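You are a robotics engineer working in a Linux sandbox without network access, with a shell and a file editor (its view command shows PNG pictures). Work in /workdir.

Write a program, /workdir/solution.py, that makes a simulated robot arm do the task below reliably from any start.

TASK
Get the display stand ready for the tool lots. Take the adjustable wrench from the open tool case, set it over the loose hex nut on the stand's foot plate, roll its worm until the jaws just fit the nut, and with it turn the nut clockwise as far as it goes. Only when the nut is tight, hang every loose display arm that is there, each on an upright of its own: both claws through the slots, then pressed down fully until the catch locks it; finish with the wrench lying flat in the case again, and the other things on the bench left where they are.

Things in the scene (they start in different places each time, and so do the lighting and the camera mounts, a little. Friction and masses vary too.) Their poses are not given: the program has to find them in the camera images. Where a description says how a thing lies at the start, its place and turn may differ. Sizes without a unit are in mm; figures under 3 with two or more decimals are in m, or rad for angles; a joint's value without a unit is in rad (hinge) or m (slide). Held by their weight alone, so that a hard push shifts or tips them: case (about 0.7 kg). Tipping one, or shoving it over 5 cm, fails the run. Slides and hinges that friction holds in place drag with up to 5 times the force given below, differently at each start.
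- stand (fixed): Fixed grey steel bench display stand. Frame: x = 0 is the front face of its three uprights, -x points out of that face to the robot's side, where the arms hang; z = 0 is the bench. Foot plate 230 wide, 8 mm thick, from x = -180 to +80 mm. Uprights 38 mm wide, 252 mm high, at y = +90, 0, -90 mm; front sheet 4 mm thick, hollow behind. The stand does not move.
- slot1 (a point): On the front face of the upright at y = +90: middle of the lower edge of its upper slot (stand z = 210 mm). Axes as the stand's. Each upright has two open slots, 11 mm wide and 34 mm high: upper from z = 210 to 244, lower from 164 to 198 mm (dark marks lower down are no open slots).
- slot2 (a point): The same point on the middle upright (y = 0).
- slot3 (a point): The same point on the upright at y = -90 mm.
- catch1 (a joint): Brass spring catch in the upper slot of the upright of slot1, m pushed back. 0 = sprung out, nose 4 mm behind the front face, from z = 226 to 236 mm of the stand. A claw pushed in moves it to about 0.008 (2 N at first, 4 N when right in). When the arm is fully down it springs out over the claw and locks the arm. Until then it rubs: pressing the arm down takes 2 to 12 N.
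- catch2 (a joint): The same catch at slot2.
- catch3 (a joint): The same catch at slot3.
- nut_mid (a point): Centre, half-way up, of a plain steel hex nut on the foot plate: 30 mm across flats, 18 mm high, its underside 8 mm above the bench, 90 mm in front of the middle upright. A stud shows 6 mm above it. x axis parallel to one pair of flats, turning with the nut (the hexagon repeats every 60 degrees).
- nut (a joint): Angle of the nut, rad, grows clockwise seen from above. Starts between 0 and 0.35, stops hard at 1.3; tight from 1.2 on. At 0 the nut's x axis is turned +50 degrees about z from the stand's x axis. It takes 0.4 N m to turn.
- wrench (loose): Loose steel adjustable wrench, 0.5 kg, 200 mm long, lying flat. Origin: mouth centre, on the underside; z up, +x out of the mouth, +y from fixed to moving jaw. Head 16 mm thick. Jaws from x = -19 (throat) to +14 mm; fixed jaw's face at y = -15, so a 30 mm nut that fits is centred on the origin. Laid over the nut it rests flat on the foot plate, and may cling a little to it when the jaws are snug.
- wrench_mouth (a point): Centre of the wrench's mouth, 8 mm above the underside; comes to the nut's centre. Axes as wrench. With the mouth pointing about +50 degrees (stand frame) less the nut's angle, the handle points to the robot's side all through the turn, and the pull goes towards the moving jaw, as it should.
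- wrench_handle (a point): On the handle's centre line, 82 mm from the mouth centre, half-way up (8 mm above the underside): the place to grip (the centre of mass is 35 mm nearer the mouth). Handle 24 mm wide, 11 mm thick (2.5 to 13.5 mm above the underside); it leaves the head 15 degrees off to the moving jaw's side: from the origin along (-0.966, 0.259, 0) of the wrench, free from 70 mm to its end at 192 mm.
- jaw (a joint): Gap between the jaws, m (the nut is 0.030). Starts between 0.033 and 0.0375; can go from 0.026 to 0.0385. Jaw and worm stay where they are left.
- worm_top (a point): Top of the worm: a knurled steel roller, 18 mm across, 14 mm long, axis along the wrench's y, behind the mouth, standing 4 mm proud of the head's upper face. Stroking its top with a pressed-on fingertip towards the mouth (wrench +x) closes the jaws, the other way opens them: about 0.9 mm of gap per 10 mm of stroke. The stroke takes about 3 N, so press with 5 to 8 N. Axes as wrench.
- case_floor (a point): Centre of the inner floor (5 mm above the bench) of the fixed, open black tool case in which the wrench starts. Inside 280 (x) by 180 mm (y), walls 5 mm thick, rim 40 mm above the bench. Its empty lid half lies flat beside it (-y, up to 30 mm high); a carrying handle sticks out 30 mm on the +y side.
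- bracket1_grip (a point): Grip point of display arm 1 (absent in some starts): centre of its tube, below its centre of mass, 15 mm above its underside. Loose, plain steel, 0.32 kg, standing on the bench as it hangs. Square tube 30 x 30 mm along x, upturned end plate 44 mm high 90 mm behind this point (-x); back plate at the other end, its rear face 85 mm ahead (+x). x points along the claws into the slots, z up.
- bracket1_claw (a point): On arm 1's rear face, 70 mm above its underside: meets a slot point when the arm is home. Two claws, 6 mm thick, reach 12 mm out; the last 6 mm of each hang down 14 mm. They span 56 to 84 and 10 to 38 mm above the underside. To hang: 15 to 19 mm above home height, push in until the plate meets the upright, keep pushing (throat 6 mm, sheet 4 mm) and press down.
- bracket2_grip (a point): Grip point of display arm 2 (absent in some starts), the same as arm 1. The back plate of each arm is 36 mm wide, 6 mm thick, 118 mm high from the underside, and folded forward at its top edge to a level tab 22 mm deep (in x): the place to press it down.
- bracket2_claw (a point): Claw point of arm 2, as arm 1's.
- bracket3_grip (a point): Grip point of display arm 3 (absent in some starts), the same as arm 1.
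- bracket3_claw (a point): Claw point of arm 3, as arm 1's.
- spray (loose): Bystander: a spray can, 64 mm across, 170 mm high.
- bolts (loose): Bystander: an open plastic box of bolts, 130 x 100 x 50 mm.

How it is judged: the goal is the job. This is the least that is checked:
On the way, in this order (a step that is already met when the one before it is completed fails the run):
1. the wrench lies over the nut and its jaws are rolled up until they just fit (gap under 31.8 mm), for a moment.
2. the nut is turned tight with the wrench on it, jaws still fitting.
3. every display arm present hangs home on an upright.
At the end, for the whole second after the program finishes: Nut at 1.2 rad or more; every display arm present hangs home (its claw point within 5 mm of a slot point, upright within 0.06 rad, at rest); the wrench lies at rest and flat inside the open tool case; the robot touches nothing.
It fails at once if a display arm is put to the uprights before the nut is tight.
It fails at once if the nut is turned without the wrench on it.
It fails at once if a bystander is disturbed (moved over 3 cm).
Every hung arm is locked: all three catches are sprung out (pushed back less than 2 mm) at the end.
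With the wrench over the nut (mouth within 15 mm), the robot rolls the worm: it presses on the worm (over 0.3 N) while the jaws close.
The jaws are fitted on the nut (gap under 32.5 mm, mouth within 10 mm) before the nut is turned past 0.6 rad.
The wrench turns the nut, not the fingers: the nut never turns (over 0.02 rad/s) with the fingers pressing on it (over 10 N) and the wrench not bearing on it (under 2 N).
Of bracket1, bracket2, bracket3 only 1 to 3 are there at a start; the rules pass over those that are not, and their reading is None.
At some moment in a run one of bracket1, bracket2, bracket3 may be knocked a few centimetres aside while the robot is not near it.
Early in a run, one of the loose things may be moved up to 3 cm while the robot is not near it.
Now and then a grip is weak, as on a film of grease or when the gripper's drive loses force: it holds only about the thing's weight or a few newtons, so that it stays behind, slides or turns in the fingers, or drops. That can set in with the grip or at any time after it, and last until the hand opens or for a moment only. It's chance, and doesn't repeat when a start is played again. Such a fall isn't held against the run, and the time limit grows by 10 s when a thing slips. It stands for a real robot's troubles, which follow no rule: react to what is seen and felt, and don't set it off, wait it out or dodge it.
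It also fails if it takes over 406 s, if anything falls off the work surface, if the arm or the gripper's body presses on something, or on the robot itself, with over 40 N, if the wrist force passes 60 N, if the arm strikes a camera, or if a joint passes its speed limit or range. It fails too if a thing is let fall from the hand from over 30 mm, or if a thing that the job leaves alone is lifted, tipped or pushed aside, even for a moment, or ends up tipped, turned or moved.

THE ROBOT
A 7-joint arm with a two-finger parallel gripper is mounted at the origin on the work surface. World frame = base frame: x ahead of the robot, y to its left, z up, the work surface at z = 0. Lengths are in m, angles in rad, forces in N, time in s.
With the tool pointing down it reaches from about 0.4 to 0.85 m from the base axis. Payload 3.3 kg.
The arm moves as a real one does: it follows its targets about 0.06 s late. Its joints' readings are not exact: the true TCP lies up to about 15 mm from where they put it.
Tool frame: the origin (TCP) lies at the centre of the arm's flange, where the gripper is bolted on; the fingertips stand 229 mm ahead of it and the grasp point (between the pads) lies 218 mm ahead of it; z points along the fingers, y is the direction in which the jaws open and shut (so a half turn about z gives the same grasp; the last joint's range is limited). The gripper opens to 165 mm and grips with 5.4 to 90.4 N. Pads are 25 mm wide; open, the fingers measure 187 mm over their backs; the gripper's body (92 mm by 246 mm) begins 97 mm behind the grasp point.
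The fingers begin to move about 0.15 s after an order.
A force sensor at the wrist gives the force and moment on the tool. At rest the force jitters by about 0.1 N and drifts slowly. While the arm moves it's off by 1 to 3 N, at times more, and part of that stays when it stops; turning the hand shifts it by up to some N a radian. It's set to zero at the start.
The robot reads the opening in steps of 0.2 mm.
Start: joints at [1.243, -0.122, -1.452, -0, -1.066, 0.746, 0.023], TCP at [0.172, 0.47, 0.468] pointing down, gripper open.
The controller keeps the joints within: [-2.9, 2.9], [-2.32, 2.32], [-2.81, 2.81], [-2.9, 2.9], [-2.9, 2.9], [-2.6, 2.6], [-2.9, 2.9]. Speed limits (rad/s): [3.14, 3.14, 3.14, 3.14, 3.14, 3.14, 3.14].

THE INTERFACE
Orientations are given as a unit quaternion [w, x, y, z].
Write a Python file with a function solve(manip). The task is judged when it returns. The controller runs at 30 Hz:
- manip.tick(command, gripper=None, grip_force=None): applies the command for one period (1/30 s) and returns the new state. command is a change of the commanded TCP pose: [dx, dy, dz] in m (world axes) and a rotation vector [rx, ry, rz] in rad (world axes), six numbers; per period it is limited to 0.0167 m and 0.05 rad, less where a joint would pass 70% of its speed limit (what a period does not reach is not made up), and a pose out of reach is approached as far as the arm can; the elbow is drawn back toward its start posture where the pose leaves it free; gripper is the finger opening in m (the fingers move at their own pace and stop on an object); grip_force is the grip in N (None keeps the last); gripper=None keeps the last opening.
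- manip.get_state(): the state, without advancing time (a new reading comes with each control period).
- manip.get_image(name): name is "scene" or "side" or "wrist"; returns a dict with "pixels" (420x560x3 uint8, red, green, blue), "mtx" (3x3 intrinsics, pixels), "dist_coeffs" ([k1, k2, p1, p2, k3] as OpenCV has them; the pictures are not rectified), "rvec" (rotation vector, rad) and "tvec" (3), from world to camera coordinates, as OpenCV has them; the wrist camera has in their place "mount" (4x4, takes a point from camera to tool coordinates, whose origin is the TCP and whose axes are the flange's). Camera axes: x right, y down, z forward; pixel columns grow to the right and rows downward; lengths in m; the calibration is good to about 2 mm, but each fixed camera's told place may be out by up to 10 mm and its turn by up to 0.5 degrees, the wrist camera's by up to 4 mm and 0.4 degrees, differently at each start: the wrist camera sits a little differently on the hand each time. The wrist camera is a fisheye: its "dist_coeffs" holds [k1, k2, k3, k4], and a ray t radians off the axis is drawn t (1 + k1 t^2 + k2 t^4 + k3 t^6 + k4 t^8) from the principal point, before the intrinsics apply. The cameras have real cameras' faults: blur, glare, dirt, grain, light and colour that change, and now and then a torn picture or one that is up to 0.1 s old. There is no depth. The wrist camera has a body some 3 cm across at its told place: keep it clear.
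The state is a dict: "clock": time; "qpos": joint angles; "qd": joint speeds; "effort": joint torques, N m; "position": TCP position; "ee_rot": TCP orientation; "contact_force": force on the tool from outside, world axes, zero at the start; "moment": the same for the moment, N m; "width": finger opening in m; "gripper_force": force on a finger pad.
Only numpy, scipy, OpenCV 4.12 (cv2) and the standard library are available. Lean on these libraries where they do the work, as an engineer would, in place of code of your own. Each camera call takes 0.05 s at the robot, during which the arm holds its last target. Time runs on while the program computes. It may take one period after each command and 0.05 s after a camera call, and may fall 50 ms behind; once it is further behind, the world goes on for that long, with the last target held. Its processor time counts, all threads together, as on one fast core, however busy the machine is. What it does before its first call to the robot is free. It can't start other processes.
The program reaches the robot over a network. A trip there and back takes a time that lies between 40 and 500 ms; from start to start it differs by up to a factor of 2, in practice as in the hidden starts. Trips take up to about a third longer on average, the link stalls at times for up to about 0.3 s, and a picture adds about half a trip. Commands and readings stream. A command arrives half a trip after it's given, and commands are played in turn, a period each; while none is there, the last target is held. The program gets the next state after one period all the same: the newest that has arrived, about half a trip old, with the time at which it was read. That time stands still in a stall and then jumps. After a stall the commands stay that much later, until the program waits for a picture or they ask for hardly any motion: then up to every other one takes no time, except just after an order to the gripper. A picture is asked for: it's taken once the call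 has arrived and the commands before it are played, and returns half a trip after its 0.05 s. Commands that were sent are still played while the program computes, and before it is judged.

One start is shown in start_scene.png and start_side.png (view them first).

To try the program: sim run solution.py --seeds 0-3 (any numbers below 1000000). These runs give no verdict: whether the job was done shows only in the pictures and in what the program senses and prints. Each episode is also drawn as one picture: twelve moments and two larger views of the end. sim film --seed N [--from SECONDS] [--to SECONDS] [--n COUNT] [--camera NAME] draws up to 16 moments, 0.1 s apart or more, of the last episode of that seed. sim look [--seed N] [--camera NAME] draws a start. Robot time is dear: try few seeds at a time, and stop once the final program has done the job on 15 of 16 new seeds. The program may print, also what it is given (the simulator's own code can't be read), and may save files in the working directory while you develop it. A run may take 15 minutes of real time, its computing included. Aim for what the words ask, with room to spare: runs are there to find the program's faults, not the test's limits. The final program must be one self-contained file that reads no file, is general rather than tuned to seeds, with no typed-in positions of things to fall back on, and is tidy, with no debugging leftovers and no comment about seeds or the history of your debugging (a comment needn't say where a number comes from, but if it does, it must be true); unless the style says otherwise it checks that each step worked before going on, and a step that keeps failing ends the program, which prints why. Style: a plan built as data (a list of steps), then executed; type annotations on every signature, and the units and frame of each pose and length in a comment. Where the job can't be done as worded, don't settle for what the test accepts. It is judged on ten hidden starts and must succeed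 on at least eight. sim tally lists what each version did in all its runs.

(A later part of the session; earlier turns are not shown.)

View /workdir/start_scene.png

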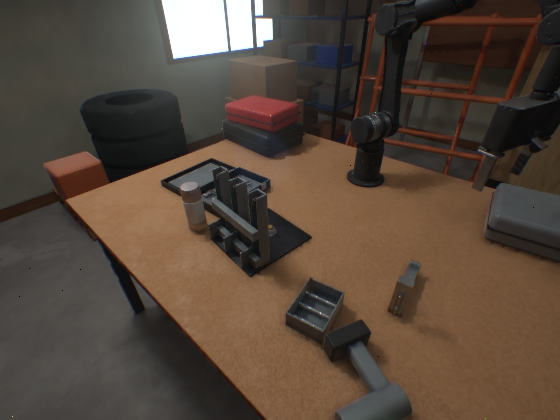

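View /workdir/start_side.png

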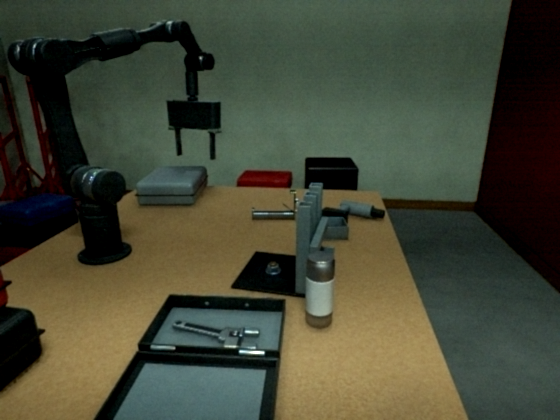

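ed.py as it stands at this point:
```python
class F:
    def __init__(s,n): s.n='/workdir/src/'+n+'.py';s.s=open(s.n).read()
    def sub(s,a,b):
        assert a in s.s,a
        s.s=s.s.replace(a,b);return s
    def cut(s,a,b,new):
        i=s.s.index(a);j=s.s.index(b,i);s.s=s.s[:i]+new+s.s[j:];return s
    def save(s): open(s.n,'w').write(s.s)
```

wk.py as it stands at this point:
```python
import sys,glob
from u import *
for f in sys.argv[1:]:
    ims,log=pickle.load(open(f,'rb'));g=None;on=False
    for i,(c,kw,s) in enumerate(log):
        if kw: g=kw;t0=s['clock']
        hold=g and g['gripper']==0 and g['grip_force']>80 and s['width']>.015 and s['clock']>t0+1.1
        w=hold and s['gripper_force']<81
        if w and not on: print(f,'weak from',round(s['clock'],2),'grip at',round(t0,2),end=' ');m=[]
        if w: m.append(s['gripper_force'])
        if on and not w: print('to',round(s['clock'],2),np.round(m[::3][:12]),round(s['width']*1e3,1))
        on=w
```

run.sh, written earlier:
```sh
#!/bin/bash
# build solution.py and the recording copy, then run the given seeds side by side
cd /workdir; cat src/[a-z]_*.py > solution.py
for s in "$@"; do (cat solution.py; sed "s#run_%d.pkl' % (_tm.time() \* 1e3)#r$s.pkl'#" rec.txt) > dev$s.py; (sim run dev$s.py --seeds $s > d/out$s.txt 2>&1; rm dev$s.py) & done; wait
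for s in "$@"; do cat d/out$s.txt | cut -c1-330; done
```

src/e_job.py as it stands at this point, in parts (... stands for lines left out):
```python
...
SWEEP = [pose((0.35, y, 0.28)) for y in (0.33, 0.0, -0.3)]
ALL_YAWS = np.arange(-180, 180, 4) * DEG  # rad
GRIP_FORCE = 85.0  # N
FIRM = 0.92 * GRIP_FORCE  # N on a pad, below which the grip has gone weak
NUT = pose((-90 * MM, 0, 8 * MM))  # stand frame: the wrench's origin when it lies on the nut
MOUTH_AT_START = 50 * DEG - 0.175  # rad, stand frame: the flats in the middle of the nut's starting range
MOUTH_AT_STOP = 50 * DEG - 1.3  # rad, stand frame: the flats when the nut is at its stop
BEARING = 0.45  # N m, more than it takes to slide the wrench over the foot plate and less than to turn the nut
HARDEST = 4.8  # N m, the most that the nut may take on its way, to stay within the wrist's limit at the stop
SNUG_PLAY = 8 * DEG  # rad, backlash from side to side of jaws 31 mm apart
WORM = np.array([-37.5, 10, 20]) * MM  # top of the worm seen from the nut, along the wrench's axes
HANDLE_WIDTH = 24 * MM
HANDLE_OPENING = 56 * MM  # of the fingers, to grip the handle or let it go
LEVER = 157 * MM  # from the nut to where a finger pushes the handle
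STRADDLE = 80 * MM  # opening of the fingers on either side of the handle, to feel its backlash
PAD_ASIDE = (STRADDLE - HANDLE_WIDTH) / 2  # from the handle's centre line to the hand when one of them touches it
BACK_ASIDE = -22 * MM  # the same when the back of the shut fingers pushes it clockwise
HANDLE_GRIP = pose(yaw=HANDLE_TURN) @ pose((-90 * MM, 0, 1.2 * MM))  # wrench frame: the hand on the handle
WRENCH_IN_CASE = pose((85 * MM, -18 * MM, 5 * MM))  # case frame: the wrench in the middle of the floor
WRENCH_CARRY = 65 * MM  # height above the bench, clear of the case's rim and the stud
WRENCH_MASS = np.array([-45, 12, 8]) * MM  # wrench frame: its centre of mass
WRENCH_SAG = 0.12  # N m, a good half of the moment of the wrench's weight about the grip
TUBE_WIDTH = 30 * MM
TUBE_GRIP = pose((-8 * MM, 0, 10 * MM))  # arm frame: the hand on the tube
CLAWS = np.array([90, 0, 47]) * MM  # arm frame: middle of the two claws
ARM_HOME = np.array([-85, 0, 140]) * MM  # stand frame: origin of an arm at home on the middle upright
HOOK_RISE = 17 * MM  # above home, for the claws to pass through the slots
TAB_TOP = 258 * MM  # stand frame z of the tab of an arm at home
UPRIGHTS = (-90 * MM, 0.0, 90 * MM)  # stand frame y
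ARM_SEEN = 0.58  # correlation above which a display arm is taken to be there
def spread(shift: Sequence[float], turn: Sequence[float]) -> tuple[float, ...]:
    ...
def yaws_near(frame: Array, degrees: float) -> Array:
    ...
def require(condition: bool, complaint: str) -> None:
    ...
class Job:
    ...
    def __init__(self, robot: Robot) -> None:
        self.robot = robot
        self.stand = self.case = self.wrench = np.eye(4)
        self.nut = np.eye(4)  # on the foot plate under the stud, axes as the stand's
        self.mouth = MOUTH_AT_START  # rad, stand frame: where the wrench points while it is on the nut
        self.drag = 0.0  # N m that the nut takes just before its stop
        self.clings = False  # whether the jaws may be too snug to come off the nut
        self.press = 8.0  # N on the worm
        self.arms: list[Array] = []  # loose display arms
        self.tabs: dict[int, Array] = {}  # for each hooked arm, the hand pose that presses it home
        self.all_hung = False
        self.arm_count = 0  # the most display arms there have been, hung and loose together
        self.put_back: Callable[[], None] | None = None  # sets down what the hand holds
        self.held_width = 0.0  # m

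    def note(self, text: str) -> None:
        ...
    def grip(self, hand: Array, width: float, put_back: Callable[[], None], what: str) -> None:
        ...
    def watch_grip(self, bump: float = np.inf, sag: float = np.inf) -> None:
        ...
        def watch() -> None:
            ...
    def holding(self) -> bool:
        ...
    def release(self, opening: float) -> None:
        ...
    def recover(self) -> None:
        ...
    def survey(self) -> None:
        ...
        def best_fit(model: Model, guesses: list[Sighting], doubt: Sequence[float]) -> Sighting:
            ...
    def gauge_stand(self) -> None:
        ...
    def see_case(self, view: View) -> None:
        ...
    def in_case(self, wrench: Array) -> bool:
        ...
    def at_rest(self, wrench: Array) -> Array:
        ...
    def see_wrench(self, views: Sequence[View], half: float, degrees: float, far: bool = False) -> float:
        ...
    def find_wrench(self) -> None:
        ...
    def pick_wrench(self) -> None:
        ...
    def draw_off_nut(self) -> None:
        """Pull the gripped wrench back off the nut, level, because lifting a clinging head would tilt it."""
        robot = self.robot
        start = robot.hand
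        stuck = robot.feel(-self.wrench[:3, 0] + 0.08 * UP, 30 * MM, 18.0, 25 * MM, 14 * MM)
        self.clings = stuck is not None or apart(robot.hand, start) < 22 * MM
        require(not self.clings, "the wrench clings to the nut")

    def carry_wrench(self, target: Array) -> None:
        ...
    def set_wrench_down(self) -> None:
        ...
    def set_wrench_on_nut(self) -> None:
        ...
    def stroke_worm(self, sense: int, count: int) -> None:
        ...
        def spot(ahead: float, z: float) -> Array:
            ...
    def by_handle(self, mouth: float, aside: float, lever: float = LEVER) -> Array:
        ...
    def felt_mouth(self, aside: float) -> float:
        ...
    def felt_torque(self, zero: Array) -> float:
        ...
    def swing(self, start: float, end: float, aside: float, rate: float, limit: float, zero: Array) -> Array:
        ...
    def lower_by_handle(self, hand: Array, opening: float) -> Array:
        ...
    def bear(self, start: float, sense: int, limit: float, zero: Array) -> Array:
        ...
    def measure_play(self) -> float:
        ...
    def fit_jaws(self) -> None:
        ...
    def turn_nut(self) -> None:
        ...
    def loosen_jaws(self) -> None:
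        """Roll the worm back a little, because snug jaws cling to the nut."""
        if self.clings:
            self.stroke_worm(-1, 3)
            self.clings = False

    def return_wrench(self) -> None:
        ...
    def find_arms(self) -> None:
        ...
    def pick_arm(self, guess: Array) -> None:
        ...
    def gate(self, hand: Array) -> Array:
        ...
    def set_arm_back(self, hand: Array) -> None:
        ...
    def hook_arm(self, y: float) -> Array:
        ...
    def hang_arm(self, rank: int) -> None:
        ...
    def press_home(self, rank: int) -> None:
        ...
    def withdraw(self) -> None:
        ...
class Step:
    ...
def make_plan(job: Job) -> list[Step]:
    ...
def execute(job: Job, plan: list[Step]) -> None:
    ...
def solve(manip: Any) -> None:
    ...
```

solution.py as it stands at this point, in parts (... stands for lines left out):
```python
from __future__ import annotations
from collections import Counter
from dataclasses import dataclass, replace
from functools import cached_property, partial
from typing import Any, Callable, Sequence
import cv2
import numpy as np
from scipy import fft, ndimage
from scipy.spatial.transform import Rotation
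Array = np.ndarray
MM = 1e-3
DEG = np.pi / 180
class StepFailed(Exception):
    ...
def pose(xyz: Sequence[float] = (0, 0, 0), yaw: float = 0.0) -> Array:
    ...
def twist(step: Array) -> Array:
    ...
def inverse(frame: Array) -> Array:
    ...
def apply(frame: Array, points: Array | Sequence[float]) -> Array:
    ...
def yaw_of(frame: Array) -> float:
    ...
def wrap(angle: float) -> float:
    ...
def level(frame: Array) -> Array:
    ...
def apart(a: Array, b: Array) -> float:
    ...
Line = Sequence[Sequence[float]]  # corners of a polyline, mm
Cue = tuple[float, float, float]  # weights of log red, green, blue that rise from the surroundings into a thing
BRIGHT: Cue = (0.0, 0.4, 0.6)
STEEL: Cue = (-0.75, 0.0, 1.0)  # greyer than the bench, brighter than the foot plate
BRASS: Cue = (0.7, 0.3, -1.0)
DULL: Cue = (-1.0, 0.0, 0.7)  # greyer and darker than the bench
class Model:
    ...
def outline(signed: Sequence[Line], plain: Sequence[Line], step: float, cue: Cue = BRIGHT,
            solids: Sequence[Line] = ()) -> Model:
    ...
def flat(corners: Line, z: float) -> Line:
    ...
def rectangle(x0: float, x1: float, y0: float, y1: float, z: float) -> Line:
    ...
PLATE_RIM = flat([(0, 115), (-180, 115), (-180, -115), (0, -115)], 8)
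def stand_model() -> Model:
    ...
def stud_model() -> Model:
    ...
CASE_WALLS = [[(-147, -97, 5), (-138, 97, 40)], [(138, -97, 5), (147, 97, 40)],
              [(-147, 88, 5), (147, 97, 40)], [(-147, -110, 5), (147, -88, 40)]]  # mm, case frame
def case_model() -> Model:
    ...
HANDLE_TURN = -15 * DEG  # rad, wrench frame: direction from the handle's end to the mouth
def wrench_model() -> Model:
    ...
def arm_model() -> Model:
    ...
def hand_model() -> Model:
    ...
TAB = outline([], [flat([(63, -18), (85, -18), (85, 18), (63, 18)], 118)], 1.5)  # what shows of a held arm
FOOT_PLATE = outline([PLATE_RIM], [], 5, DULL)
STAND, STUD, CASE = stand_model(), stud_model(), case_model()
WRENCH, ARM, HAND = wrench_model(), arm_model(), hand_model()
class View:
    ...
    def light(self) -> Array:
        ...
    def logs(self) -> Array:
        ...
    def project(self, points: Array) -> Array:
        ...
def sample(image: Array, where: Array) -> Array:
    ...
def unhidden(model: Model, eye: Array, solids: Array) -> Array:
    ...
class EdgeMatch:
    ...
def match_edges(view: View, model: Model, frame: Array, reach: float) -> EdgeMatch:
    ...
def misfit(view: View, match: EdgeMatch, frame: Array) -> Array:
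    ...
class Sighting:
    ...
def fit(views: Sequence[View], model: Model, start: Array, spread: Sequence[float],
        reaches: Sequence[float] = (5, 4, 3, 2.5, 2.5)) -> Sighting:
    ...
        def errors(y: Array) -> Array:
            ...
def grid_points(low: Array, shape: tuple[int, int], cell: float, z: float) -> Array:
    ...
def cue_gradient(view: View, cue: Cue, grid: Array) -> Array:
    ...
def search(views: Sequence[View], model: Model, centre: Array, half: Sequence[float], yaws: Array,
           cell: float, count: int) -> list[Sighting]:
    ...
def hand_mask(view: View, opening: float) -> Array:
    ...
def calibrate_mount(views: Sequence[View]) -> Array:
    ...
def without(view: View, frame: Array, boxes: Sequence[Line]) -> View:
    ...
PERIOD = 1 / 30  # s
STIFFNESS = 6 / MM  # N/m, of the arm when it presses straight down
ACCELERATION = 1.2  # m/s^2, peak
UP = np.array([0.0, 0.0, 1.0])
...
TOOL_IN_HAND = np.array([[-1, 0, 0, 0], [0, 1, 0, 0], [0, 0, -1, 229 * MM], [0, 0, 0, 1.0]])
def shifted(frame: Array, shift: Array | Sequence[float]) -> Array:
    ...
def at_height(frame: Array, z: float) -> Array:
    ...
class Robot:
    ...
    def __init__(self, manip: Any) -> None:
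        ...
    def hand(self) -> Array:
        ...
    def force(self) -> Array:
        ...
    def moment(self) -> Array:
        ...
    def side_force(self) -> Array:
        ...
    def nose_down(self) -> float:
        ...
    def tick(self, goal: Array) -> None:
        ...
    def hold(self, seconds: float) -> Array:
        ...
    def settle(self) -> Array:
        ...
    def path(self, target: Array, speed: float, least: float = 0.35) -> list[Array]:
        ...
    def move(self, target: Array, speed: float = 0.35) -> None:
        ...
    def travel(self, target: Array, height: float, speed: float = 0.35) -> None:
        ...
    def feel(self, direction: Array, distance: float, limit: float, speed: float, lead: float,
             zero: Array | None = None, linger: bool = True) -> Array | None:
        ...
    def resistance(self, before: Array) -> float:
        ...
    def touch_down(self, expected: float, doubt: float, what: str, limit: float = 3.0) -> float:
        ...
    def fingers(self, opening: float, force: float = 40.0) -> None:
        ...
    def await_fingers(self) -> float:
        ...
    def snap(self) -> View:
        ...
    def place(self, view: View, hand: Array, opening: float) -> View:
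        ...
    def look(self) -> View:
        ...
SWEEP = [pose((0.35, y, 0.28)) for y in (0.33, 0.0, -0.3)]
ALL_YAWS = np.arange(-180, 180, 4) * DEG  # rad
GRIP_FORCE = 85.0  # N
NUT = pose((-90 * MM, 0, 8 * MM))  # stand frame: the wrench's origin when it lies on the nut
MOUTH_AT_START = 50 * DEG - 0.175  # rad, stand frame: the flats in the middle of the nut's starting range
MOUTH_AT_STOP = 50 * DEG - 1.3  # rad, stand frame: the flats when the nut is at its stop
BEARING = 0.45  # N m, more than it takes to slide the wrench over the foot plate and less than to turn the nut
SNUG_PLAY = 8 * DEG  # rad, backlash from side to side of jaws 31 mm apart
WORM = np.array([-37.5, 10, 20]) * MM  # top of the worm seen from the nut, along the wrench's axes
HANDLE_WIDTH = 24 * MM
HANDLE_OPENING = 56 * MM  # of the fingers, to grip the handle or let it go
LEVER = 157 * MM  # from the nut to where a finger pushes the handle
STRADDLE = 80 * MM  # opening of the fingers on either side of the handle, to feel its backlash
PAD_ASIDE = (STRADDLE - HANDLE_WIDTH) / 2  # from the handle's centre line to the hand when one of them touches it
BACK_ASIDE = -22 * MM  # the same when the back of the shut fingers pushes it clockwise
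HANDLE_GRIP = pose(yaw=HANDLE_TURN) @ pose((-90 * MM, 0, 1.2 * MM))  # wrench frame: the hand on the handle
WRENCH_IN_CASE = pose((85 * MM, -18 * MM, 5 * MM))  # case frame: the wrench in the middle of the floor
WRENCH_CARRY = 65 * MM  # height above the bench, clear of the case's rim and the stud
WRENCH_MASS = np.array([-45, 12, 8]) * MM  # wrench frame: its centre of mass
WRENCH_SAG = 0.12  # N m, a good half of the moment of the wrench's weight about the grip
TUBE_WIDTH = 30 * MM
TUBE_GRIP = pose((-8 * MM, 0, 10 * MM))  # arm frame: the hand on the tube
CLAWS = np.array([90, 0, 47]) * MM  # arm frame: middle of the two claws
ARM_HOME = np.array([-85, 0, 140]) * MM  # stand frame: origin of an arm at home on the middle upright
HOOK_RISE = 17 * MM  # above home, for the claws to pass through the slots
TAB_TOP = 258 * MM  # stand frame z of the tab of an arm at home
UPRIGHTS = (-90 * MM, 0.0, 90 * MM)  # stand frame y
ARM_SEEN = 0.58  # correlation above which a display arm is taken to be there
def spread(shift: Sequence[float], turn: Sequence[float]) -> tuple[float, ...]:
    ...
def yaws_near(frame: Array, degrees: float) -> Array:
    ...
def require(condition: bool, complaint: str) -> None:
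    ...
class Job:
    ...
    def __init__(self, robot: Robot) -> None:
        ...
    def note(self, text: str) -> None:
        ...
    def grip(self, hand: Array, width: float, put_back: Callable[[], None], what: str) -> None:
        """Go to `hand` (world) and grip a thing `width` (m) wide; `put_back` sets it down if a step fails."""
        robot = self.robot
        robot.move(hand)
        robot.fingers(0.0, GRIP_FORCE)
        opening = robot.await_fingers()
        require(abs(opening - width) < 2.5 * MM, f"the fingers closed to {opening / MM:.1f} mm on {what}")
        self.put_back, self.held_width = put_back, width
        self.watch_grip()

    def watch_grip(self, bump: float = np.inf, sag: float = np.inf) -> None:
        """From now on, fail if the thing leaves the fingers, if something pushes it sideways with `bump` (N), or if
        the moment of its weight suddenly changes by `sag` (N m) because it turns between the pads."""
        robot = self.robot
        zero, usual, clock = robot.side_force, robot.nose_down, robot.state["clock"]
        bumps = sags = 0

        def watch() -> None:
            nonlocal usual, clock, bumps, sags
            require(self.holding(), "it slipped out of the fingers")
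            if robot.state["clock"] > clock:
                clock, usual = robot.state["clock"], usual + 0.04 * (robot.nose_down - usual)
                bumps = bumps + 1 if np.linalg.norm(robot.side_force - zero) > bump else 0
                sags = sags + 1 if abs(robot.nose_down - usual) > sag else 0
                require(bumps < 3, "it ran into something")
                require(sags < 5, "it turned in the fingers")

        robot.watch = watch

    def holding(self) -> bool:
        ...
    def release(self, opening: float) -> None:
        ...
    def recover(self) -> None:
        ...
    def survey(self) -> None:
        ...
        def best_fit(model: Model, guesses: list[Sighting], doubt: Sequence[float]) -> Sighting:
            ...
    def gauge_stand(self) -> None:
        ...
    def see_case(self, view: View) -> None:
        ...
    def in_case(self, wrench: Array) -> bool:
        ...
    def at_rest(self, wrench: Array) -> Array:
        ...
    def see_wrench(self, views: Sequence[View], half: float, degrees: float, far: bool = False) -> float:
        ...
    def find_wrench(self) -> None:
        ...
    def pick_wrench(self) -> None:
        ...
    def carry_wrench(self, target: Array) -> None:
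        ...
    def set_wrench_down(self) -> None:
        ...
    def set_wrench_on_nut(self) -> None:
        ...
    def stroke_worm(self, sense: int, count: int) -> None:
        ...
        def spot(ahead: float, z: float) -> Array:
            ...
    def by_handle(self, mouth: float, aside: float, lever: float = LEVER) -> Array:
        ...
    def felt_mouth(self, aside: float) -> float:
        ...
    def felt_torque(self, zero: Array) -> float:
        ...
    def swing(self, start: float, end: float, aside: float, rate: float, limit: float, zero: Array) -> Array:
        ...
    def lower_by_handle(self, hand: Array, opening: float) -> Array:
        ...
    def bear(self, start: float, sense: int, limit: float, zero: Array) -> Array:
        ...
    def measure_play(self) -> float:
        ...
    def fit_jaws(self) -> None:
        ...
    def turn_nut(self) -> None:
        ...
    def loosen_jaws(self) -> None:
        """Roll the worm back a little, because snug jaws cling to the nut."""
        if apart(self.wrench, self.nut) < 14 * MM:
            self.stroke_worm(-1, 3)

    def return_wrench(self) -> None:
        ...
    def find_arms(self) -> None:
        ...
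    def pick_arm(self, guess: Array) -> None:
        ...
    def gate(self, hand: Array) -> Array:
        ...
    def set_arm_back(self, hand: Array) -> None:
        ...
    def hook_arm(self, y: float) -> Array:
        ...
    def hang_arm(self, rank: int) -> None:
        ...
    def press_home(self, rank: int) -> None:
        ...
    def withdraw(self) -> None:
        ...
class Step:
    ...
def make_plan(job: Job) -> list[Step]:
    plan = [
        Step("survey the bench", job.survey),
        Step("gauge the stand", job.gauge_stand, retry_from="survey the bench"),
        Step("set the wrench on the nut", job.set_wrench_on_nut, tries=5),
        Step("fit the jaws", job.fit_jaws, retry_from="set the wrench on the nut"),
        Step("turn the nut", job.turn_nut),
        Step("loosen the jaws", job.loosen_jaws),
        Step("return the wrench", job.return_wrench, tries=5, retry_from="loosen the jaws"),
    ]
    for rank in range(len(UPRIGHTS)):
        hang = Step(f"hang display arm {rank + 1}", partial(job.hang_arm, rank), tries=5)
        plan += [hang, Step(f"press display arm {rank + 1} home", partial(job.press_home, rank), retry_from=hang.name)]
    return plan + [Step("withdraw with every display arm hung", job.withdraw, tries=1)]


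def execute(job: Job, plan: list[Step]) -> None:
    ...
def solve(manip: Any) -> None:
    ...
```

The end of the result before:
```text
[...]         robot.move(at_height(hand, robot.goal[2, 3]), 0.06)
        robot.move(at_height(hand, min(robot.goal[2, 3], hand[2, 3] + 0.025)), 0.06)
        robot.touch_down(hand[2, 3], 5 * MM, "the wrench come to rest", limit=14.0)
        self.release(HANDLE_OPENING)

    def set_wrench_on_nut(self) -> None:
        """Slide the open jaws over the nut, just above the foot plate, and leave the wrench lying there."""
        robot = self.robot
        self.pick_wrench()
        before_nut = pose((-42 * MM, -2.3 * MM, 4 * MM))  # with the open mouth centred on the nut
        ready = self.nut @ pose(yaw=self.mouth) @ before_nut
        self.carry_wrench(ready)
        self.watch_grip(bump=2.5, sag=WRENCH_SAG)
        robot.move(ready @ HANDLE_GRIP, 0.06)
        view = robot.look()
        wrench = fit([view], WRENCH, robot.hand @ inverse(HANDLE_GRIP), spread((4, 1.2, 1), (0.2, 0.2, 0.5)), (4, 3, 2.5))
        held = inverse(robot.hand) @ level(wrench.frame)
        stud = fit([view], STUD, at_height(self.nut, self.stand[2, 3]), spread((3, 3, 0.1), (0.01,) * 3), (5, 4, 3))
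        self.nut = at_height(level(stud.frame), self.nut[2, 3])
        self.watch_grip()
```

```bash
cd /workdir && python3 - <<'E'
from ed import F
f=F('e_job')
f.sub('''        require(not self.clings, "the wrench clings to the nut")
''','''        if self.clings:
            robot.move(level(start), 0.04)
            raise StepFailed("the wrench clings to the nut")
''')
f.sub('''        robot = self.robot
        self.find_wrench()
        hand, floor''','''        robot = self.robot
        self.loosen_jaws()
        self.find_wrench()
        hand, floor''')
f.sub('''        Step("loosen the jaws", job.loosen_jaws),
''','').sub(', retry_from="loosen the jaws"','')
f.sub('''"""Roll the worm back a little, because snug jaws cling to the nut."""''','''"""Roll the worm back a little if the jaws are snug, because snug jaws cling to the nut."""''')
f.sub('''            self.stroke_worm(-1, 3)
            self.clings = False
''','''            self.clings = False
            self.stroke_worm(-1, 3)
''')
f.save()
E
./run.sh 20 21 22 23 | grep -v -E "fit (TAB|STAND|CASE|WRENCH|ARM)" | cut -c1-220;  python3 wk.py d/r2?.pkl
```

```text
seed 20: ran (245.47 s, 1.07 s of it while the program computed)
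  peaks (forces smoothed over 0.04 s; joint_speed as a share of its limit): {'wrist_N': 25.99, 'joint_speed': 0.4}
  printed:
       0.0 s  survey the bench
             search FOOT_PLATE [(1.01, 700, -70, 0), (0.77, 545, -385, 10)]
             search CASE [(0.75, 514, -366, 8), (0.45, 526, -468, 8)]
       6.3 s  gauge the stand
      13.3 s  set the wrench on the nut
             search CASE [(0.84, 499, -369, 10), (0.42, 511, -425, 10)]
             search WRENCH [(0.67, 595, -384, 6), (0.28, 628, -379, 10)]
             search WRENCH [(0.68, 596, -379, 8), (0.29, 632, -373, 12)]
             search WRENCH [(0.53, 596, -384, 5)]
             fit STUD 0.69 moved [1.8, 2.4, 0.0, -0.0, 0.0, 0.0]
      39.8 s  fit the jaws
      69.8 s  DBG cw 37.8 free 0.6 end 56.9 drag 0.96 [[49.15, 0.02], [48.18, -0.0], [47.31, 0.0], [45.67, -0.02], [44.04, -0.01], [42.41, 0.01], [40.95, -0.01], [40.09, 0.54]]
      69.8 s  DBG back [[32.61, -0.0], [35.54, -0.03], [36.0, 0.03], [36.8, 0.08], [38.06, -0.01], [39.37, 0.31], [40.84, 0.2], [42.15, 0.25], [43.71, 0.16], [45.1, 0.14], [46.33, 0.16], [47.78, 0.18], [48.97, 0.21], [50
      69.8 s  backlash 17.1 degrees
      96.9 s  DBG cw 44.9 free 1.0 end 48.6 drag 0.92 [[57.6, 0.02], [56.62, 0.0], [55.95, 0.04], [54.11, -0.0], [52.47, 0.01], [50.88, 0.02], [49.41, 0.02], [47.78, 0.18]]
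      96.9 s  DBG back [[38.87, -0.0], [42.19, -0.04], [43.14, 0.01], [44.35, -0.01], [45.59, -0.01], [46.05, 0.39]]
      96.9 s  backlash 2.0 degrees
      96.9 s  turn the nut
     106.3 s  DBG [[55.1, 0.0], [51.2, 0.1], [47.0, 0.4], [43.2, 1.0], [38.6, 1.0], [34.7, 1.0], [29.8, 1.0], [24.9, 1.0], [20.2, 1.0], [15.9, 1.0], [11.2, 1.0], [6.8, 1.1], [2.1, 1.1], [-2.2, 1.1], [-6.3, 1.3], [-10.7, 
     108.9 s  DBG drag 1.4 [[-18.9, 1.4], [-19.1, 1.5], [-19.3, 1.5], [-20.3, 1.5], [-21.2, 1.5], [-22.1, 1.5], [-23.0, 1.6], [-23.8, 1.6], [-24.8, 1.6], [-25.2, 1.9], [-25.8, 2.2], [-26.2, 2.5]]
             search WRENCH [(0.32, 606, -72, -30)]
     111.3 s  wrench turned to -31.3 degrees, torque from 1.4 to 2.6 N m
     111.3 s  return the wrench
             search WRENCH [(0.52, 604, -72, -29), (0.28, 641, -87, -23)]
             search WRENCH [(0.53, 604, -70, -28), (0.29, 638, -88, -24)]
             search WRENCH [(0.38, 607, -71, -28)]
             search CASE [(0.83, 496, -373, 11), (0.4, 508, -429, 11)]
             search WRENCH [(0.61, 580, -383, 9), (0.26, 617, -378, 13)]
             search WRENCH [(0.63, 581, -384, 8), (0.26, 617, -381, 12)]
             search WRENCH [(0.52, 580, -387, 7)]
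     152.4 s  hang display arm 1
             search ARM [(0.89, 480, 442, 12), (0.86, 504, 182, -4), (0.81, 444, 350, -12), (0.56, 472, 346, 164), (0.48, 800, 470, 0), (0.46, 612, 38, 0)]
     159.5 s  3 loose display arm(s)
             search ARM [(0.75, 504, 182, -4), (0.53, 549, 179, -6)]
     175.1 s  DBG pushed [-6.7 -0.6 16.7] catch 2.2
     177.7 s  DBG lowered [-6.4 -0.5  0.2] [-11.    0.3   6. ]
     179.0 s  press display arm 1 home
     185.5 s  tab pressed to +0.2 mm of its home height
     185.5 s  hang display arm 2
             search ARM [(0.79, 444, 353, -14), (0.51, 489, 341, -16)]
     204.1 s  DBG pushed [-2.2  0.2 16.7] catch 2.2
     206.9 s  DBG lowered [-1.9  0.5  0.4] [-12.3   0.5   7.9]
     208.2 s  press display arm 2 home
     214.5 s  tab pressed to +0.0 mm of its home height
     214.5 s  hang display arm 3
             search ARM [(0.78, 483, 448, 10), (0.54, 519, 454, 10)]
     232.7 s  DBG pushed [-2.1  0.4 16.9] catch 2.2
     235.5 s  DBG lowered [-1.9  0.3  0.3] [-12.2   0.2   7.9]
     236.8 s  press display arm 3 home
     242.9 s  tab pressed to +0.0 mm of its home height
     242.9 s  withdraw with every display arm hung
     243.8 s  done
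seed 20 drawn, picture: /workdir/pics/film_22_20.png
1 run
seed 21: stopped at 254.15 s: the force at the wrist passed 60 N (254.15 s, 1.19 s of it while the program computed)
  peaks (forces smoothed over 0.04 s; joint_speed as a share of its limit): {'wrist_N': 60.98, 'joint_speed': 0.49}
  printed:
       0.0 s  survey the bench
             search FOOT_PLATE [(0.99, 710, 10, -6), (0.74, 515, -420, -8)]
             search CASE [(0.79, 484, -384, -12), (0.45, 694, 198, -10)]
       6.0 s  gauge the stand
      13.0 s  set the wrench on the nut
             search CASE [(0.91, 478, -401, -12), (0.46, 462, -449, -10)]
             search WRENCH [(0.66, 568, -432, -10), (0.25, 548, -397, -8)]
             search WRENCH [(0.63, 569, -426, -8), (0.29, 524, -378, -4)]
             search WRENCH [(0.55, 571, -432, -10)]
      23.6 s  failed: the grip went weak
      30.8 s  set the wrench on the nut
             search CASE [(0.9, 473, -400, -12), (0.43, 461, -452, -10)]
             search WRENCH [(0.64, 548, -437, -12), (0.26, 583, -442, -8)]
             search WRENCH [(0.62, 550, -438, -12), (0.34, 550, -381, -4)]
             search WRENCH [(0.53, 551, -438, -12)]
             fit STUD 0.55 moved [-6.4, -0.9, -0.0, 0.0, -0.0, -0.0]
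      57.9 s  fit the jaws
      85.5 s  DBG cw 38.6 free 0.3 end 50.2 drag 0.94 [[48.66, 0.01], [47.65, 0.03], [46.84, 0.03], [44.92, 0.01], [43.29, 0.02], [41.68, 0.02], [40.49, 0.37]]
      85.5 s  DBG back [[34.81, -0.08], [36.75, -0.05], [37.22, -0.04], [38.36, -0.04], [39.82, 0.29], [41.08, 0.24], [42.45, 0.14], [43.99, 0.07], [45.1, 0.12], [46.49, 0.13], [47.77, 0.21]]
      85.5 s  backlash 10.2 degrees
     110.1 s  DBG cw 42.7 free 0.1 end 45.4 drag 0.84 [[53.75, -0.04], [52.84, -0.04], [51.74, -0.05], [50.29, -0.05], [48.52, -0.06], [46.84, -0.02], [45.25, -0.02], [44.1, 0.48]]
     110.1 s  DBG back [[39.3, -0.0], [40.95, -0.01], [41.17, 0.03], [42.52, 0.02], [43.77, 0.46]]
     110.1 s  backlash 1.1 degrees
     110.1 s  turn the nut
     118.9 s  DBG [[51.7, 0.0], [47.8, 0.1], [44.4, 0.9], [39.8, 0.9], [35.1, 0.9], [30.4, 0.9], [25.9, 0.9], [21.1, 1.0], [17.0, 1.1], [12.8, 1.2], [8.7, 1.4], [4.3, 1.5], [0.2, 1.7], [-4.0, 1.7], [-8.1, 1.8], [-12.4, 1
     122.5 s  DBG drag 1.9 [[-16.8, 1.6], [-17.0, 1.7], [-17.8, 1.6], [-18.8, 1.6], [-19.7, 1.6], [-20.7, 1.6], [-22.0, 1.6], [-22.9, 1.6], [-23.8, 1.6], [-24.8, 1.5], [-25.9, 1.6], [-26.2, 1.8], [-26.6, 2.1], [-27.0, 2.
             search WRENCH [(0.32, 612, 24, -34)]
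     124.9 s  wrench turned to -28.5 degrees, torque from 1.9 to 3.1 N m
     124.9 s  return the wrench
             search WRENCH [(0.44, 619, 19, -32), (0.17, 586, 42, -36)]
             search WRENCH [(0.42, 619, 20, -32), (0.26, 577, 50, 156)]
             search WRENCH [(0.31, 614, 23, -32)]
     152.5 s  failed: the grip went weak
     159.4 s  return the wrench
             search WRENCH [(0.52, 578, -65, -30), (0.26, 613, -85, -26)]
             search WRENCH [(0.52, 579, -64, -28), (0.25, 615, -82, -24)]
             search WRENCH [(0.42, 581, -62, -27)]
             search CASE [(0.9, 474, -400, -12), (0.43, 462, -448, -10)]
             search WRENCH [(0.64, 548, -437, -12), (0.25, 585, -445, -8)]
             search WRENCH [(0.62, 550, -438, -12), (0.35, 550, -381, -4)]
             search WRENCH [(0.53, 551, -439, -12)]
     183.4 s  hang display arm 1
             search ARM [(0.93, 532, 318, -8), (0.93, 544, 402, -16), (0.68, 524, 406, 164), (0.57, 592, 126, 176), (0.52, 620, 122, -12), (0.5, 592, 386, -16)]
     190.0 s  2 loose display arm(s)
             search ARM [(0.83, 535, 321, -10), (0.53, 577, 312, -12)]
     205.4 s  DBG pushed [ 3.2  0.2 16.7] catch 2.1
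     207.8 s  DBG lowered [3.4 0.  0.5] [-12.4   1.1   9.5]
     209.0 s  press display arm 1 home
     215.0 s  tab pressed to +0.2 mm of its home height
     215.0 s  hang display arm 2
             search ARM [(0.87, 544, 402, -16), (0.58, 583, 390, -14)]
     231.6 s  DBG pushed [-1.3  0.  16.6] catch 2.3
     234.1 s  DBG lowered [-1.1 -0.1  0.9] [-13.5   0.9  10.2]
     235.2 s  press display arm 2 home
     241.0 s  tab pressed to +0.2 mm of its home height
     241.0 s  hang display arm 3
             search ARM [(0.58, 592, 126, 176), (0.52, 620, 122, -12), (0.49, 552, 62, 84), (0.44, 800, 442, 112), (0.41, 664, 122, -4), (0.41, 676, 122, 176)]
     245.8 s  1 loose display arm(s)
             search ARM [(0.28, 607, 114, 170), (0.26, 571, 114, 176)]
     251.1 s  failed: the display arm is no longer there
     253.0 s  hang display arm 3
seed 21 drawn, picture: /workdir/pics/film_24_21.png
1 run
seed 22: ran (263.38 s, 1.37 s of it while the program computed)
  peaks (forces smoothed over 0.04 s; joint_speed as a share of its limit): {'wrist_N': 28.52, 'joint_speed': 0.4}
  printed:
       0.0 s  survey the bench
             search FOOT_PLATE [(0.92, 665, 15, 2), (0.73, 590, -330, 4)]
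             search CASE [(0.8, 556, -306, 4), (0.43, 544, -114, 4)]
       6.3 s  gauge the stand
      13.8 s  set the wrench on the nut
             search CASE [(0.87, 549, -316, 6), (0.44, 553, -356, 6)]
             search WRENCH [(0.71, 631, -321, 2), (0.33, 663, -318, 6)]
             search WRENCH [(0.67, 629, -324, 0), (0.33, 581, -276, 12)]
             search WRENCH [(0.57, 632, -323, 2)]
             fit STUD 0.7 moved [-2.2, 0.5, -0.0, -0.0, -0.0, -0.0]
      51.3 s  fit the jaws
      78.2 s  DBG cw 41.4 free 0.5 end 45.0 drag 1.18 [[49.2, -0.01], [48.16, -0.01], [47.05, -0.03], [45.45, -0.01], [43.84, -0.01]]
      78.2 s  DBG back [[37.4, 0.02], [39.41, -0.01], [40.02, 0.01], [41.08, 0.06], [42.45, 0.32], [43.48, 0.54]]
      78.2 s  backlash 2.5 degrees
      78.2 s  turn the nut
      87.2 s  DBG [[51.2, 0.0], [47.1, 0.0], [43.0, 0.6], [39.3, 1.2], [34.7, 1.2], [29.9, 1.2], [25.3, 1.2], [20.6, 1.2], [16.1, 1.2], [11.5, 1.2], [7.1, 1.3], [3.2, 1.6], [-1.0, 1.7], [-5.3, 1.8], [-9.5, 2.0], [-13.8, 
      90.6 s  DBG drag 2.2 [[-17.0, 2.3], [-17.1, 2.3], [-17.7, 2.3], [-18.6, 2.4], [-19.4, 2.4], [-20.3, 2.5], [-21.1, 2.5], [-21.9, 2.5], [-22.8, 2.6], [-23.6, 2.6], [-24.4, 2.6], [-25.2, 2.7], [-26.0, 2.8], [-26.8, 2.
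             search WRENCH [(0.38, 575, 13, -26)]
      93.0 s  wrench turned to -28.3 degrees, torque from 2.2 to 3.5 N m
      93.0 s  return the wrench
             search WRENCH [(0.54, 569, 14, -26), (0.23, 542, 31, -28)]
             search WRENCH [(0.5, 573, 16, -24), (0.31, 687, -29, 156)]
             search WRENCH [(0.42, 572, 16, -25)]
             search CASE [(0.86, 548, -317, 5), (0.42, 552, -361, 7)]
             search WRENCH [(0.73, 639, -323, 7), (0.32, 674, -318, 11)]
             search WRENCH [(0.7, 638, -321, 8), (0.33, 671, -315, 12)]
             search WRENCH [(0.58, 639, -323, 7)]
     132.8 s  hang display arm 1
             search ARM [(0.94, 484, 266, 4), (0.87, 464, 358, -4), (0.87, 440, 430, -4), (0.53, 452, 266, -176), (0.49, 404, 434, 176), (0.49, 436, 362, 176)]
     139.4 s  3 loose display arm(s)
             search ARM [(0.8, 481, 269, 4), (0.4, 529, 272, 4)]
     147.6 s  failed: the grip went weak
     151.1 s  while recovering: did not feel the bench
     153.3 s  hang display arm 1
             search ARM [(0.92, 484, 274, 4), (0.87, 464, 358, -4), (0.86, 440, 430, -4), (0.52, 448, 270, -176), (0.5, 404, 434, 176), (0.47, 624, 122, -176)]
     158.6 s  3 loose display arm(s)
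             search ARM [(0.8, 484, 274, 4), (0.41, 529, 277, 4)]
     169.2 s  failed: the grip went weak
     178.4 s  hang display arm 1
             search ARM [(0.93, 484, 278, 4), (0.87, 464, 358, -4), (0.86, 440, 430, -4), (0.52, 444, 278, -180), (0.5, 404, 434, 176), (0.49, 436, 362, 176)]
     184.0 s  3 loose display arm(s)
             search ARM [(0.8, 481, 278, 4), (0.41, 529, 284, 4)]
     199.1 s  DBG pushed [-2.7  0.4 16.7] catch 2.3
     201.6 s  DBG lowered [-2.4  0.4  0.3] [-12.5  -0.6   8.6]
     202.8 s  press display arm 1 home
     208.6 s  tab pressed to +0.2 mm of its home height
     208.6 s  hang display arm 2
             search ARM [(0.89, 464, 361, -4), (0.61, 506, 361, 0)]
     225.2 s  DBG pushed [-1.8  0.6 16.8] catch 2.2
     227.8 s  DBG lowered [-1.6  0.6  0.4] [-12.8  -0.3   9.2]
     229.0 s  press display arm 2 home
     234.8 s  tab pressed to +0.2 mm of its home height
     234.8 s  hang display arm 3
             search ARM [(0.9, 440, 433, -4), (0.55, 473, 430, -8)]
     251.4 s  DBG pushed [-1.8  0.4 16.8] catch 2.2
     253.9 s  DBG lowered [-1.4  0.   0.7] [-12.3  -0.3   9.8]
     255.1 s  press display arm 3 home
     260.9 s  tab pressed to +0.2 mm of its home height
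     260.9 s  withdraw with every display arm hung
     261.7 s  done
seed 22 drawn, picture: /workdir/pics/film_21_22.png
1 run
seed 23: ran (185.68 s, 1.27 s of it while the program computed)
  peaks (forces smoothed over 0.04 s; joint_speed as a share of its limit): {'wrist_N': 33.25, 'joint_speed': 0.38}
  printed:
       0.0 s  survey the bench
             search FOOT_PLATE [(0.99, 705, 55, -6), (0.8, 555, -380, -8)]
             search CASE [(0.81, 520, -348, -10), (0.51, 508, -402, -8)]
       5.9 s  gauge the stand
      12.8 s  set the wrench on the nut
             search CASE [(0.9, 512, -355, -9), (0.43, 504, -407, -9)]
             search WRENCH [(0.53, 606, -392, -11), (0.27, 578, -355, -9)]
             search WRENCH [(0.54, 604, -394, -12), (0.28, 580, -356, -8)]
             search WRENCH [(0.46, 607, -392, -11)]
             fit STUD 0.15 moved [0.6, 3.6, 0.0, -0.0, 0.0, 0.0]
      39.6 s  fit the jaws
      66.5 s  DBG cw 39.4 free 0.3 end 42.5 drag 1.19 [[48.73, -0.02], [47.91, -0.01], [46.66, 0.0], [45.03, 0.0], [43.48, -0.02], [41.78, 0.01], [40.97, 0.61]]
      66.5 s  DBG back [[35.99, -0.02], [37.67, -0.01], [37.78, 0.01], [39.21, 0.01], [40.59, 0.46]]
      66.5 s  backlash 1.6 degrees
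      66.5 s  turn the nut
      75.2 s  DBG [[48.3, -0.0], [44.9, 0.1], [41.0, 0.8], [37.1, 1.2], [32.4, 1.2], [27.8, 1.3], [23.1, 1.3], [18.8, 1.3], [14.9, 1.6], [10.6, 1.7], [6.2, 1.8], [2.2, 2.0], [-2.2, 2.1], [-6.4, 2.3], [-10.7, 2.4]]
      78.1 s  DBG drag 2.5 [[-16.0, 2.6], [-16.0, 2.6], [-16.7, 2.6], [-17.5, 2.7], [-18.4, 2.7], [-19.4, 2.7], [-20.1, 2.7], [-21.0, 2.7], [-21.8, 2.8], [-22.6, 2.8], [-23.5, 3.0], [-23.9, 3.4], [-24.4, 3.6]]
             search WRENCH [(0.32, 615, 63, -31)]
      80.5 s  wrench turned to -25.4 degrees, torque from 2.5 to 3.7 N m
      80.5 s  return the wrench
             search WRENCH [(0.52, 614, 61, -32), (0.24, 654, 41, -26)]
             search WRENCH [(0.46, 613, 63, -32), (0.23, 772, -51, -160)]
             search WRENCH [(0.38, 612, 63, -33)]
             search CASE [(0.87, 513, -358, -9), (0.43, 501, -410, -7)]
             search WRENCH [(0.52, 592, -395, -11), (0.25, 630, -408, -9)]
             search WRENCH [(0.55, 598, -391, -8), (0.25, 630, -394, -4)]
             search WRENCH [(0.45, 596, -393, -9)]
     121.1 s  hang display arm 1
             search ARM [(0.83, 440, 378, -4), (0.49, 404, 378, -180), (0.46, 588, 382, -172), (0.46, 800, 422, 100), (0.45, 620, 154, -20), (0.4, 760, 26, -92)]
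     127.7 s  1 loose display arm(s)
             search ARM [(0.76, 443, 378, -2), (0.42, 485, 375, -8)]
     138.1 s  failed: the grip went weak
     147.9 s  hang display arm 1
             search ARM [(0.84, 440, 374, -4), (0.49, 404, 374, -180), (0.47, 588, 378, -172), (0.46, 620, 154, -20), (0.45, 800, 426, -76), (0.41, 640, 318, -168)]
     153.2 s  1 loose display arm(s)
             search ARM [(0.76, 443, 377, -4), (0.47, 485, 371, -8)]
     168.2 s  DBG pushed [-0.3  0.1 16.7] catch 2.2
     170.7 s  DBG lowered [0.1 0.5 0.5] [-12.2   1.2   8.5]
     171.9 s  press display arm 1 home
     178.0 s  tab pressed to +0.2 mm of its home height
     178.0 s  hang display arm 2
             search ARM [(0.46, 800, 422, 100), (0.45, 620, 154, -20), (0.45, 612, 22, 12), (0.4, 640, 318, -168), (0.4, 740, -10, 144), (0.39, 540, 90, -96)]
     183.0 s  0 loose display arm(s)
     183.0 s  press display arm 2 home
     183.0 s  hang display arm 3
     183.0 s  press display arm 3 home
     183.0 s  withdraw with every display arm hung
     184.1 s  done
seed 23 drawn, picture: /workdir/pics/film_23_23.png
1 run
d/r21.pkl weak from 23.62 grip at 21.21 to 23.66 [64.] 23.5
d/r21.pkl weak from 152.46 grip at 146.54 to 152.49 [47.] 23.5
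d/r22.pkl weak from 148.07 grip at 146.94 to 151.93 [30. 30. 30. 30. 30. 30. 30. 30. 30. 30. 30. 30.] 29.8
d/r22.pkl weak from 169.17 grip at 165.99 to 169.33 [64. 24.] 29.5
d/r23.pkl weak from 138.14 grip at 134.72 to 138.24 [64.] 29.5
```

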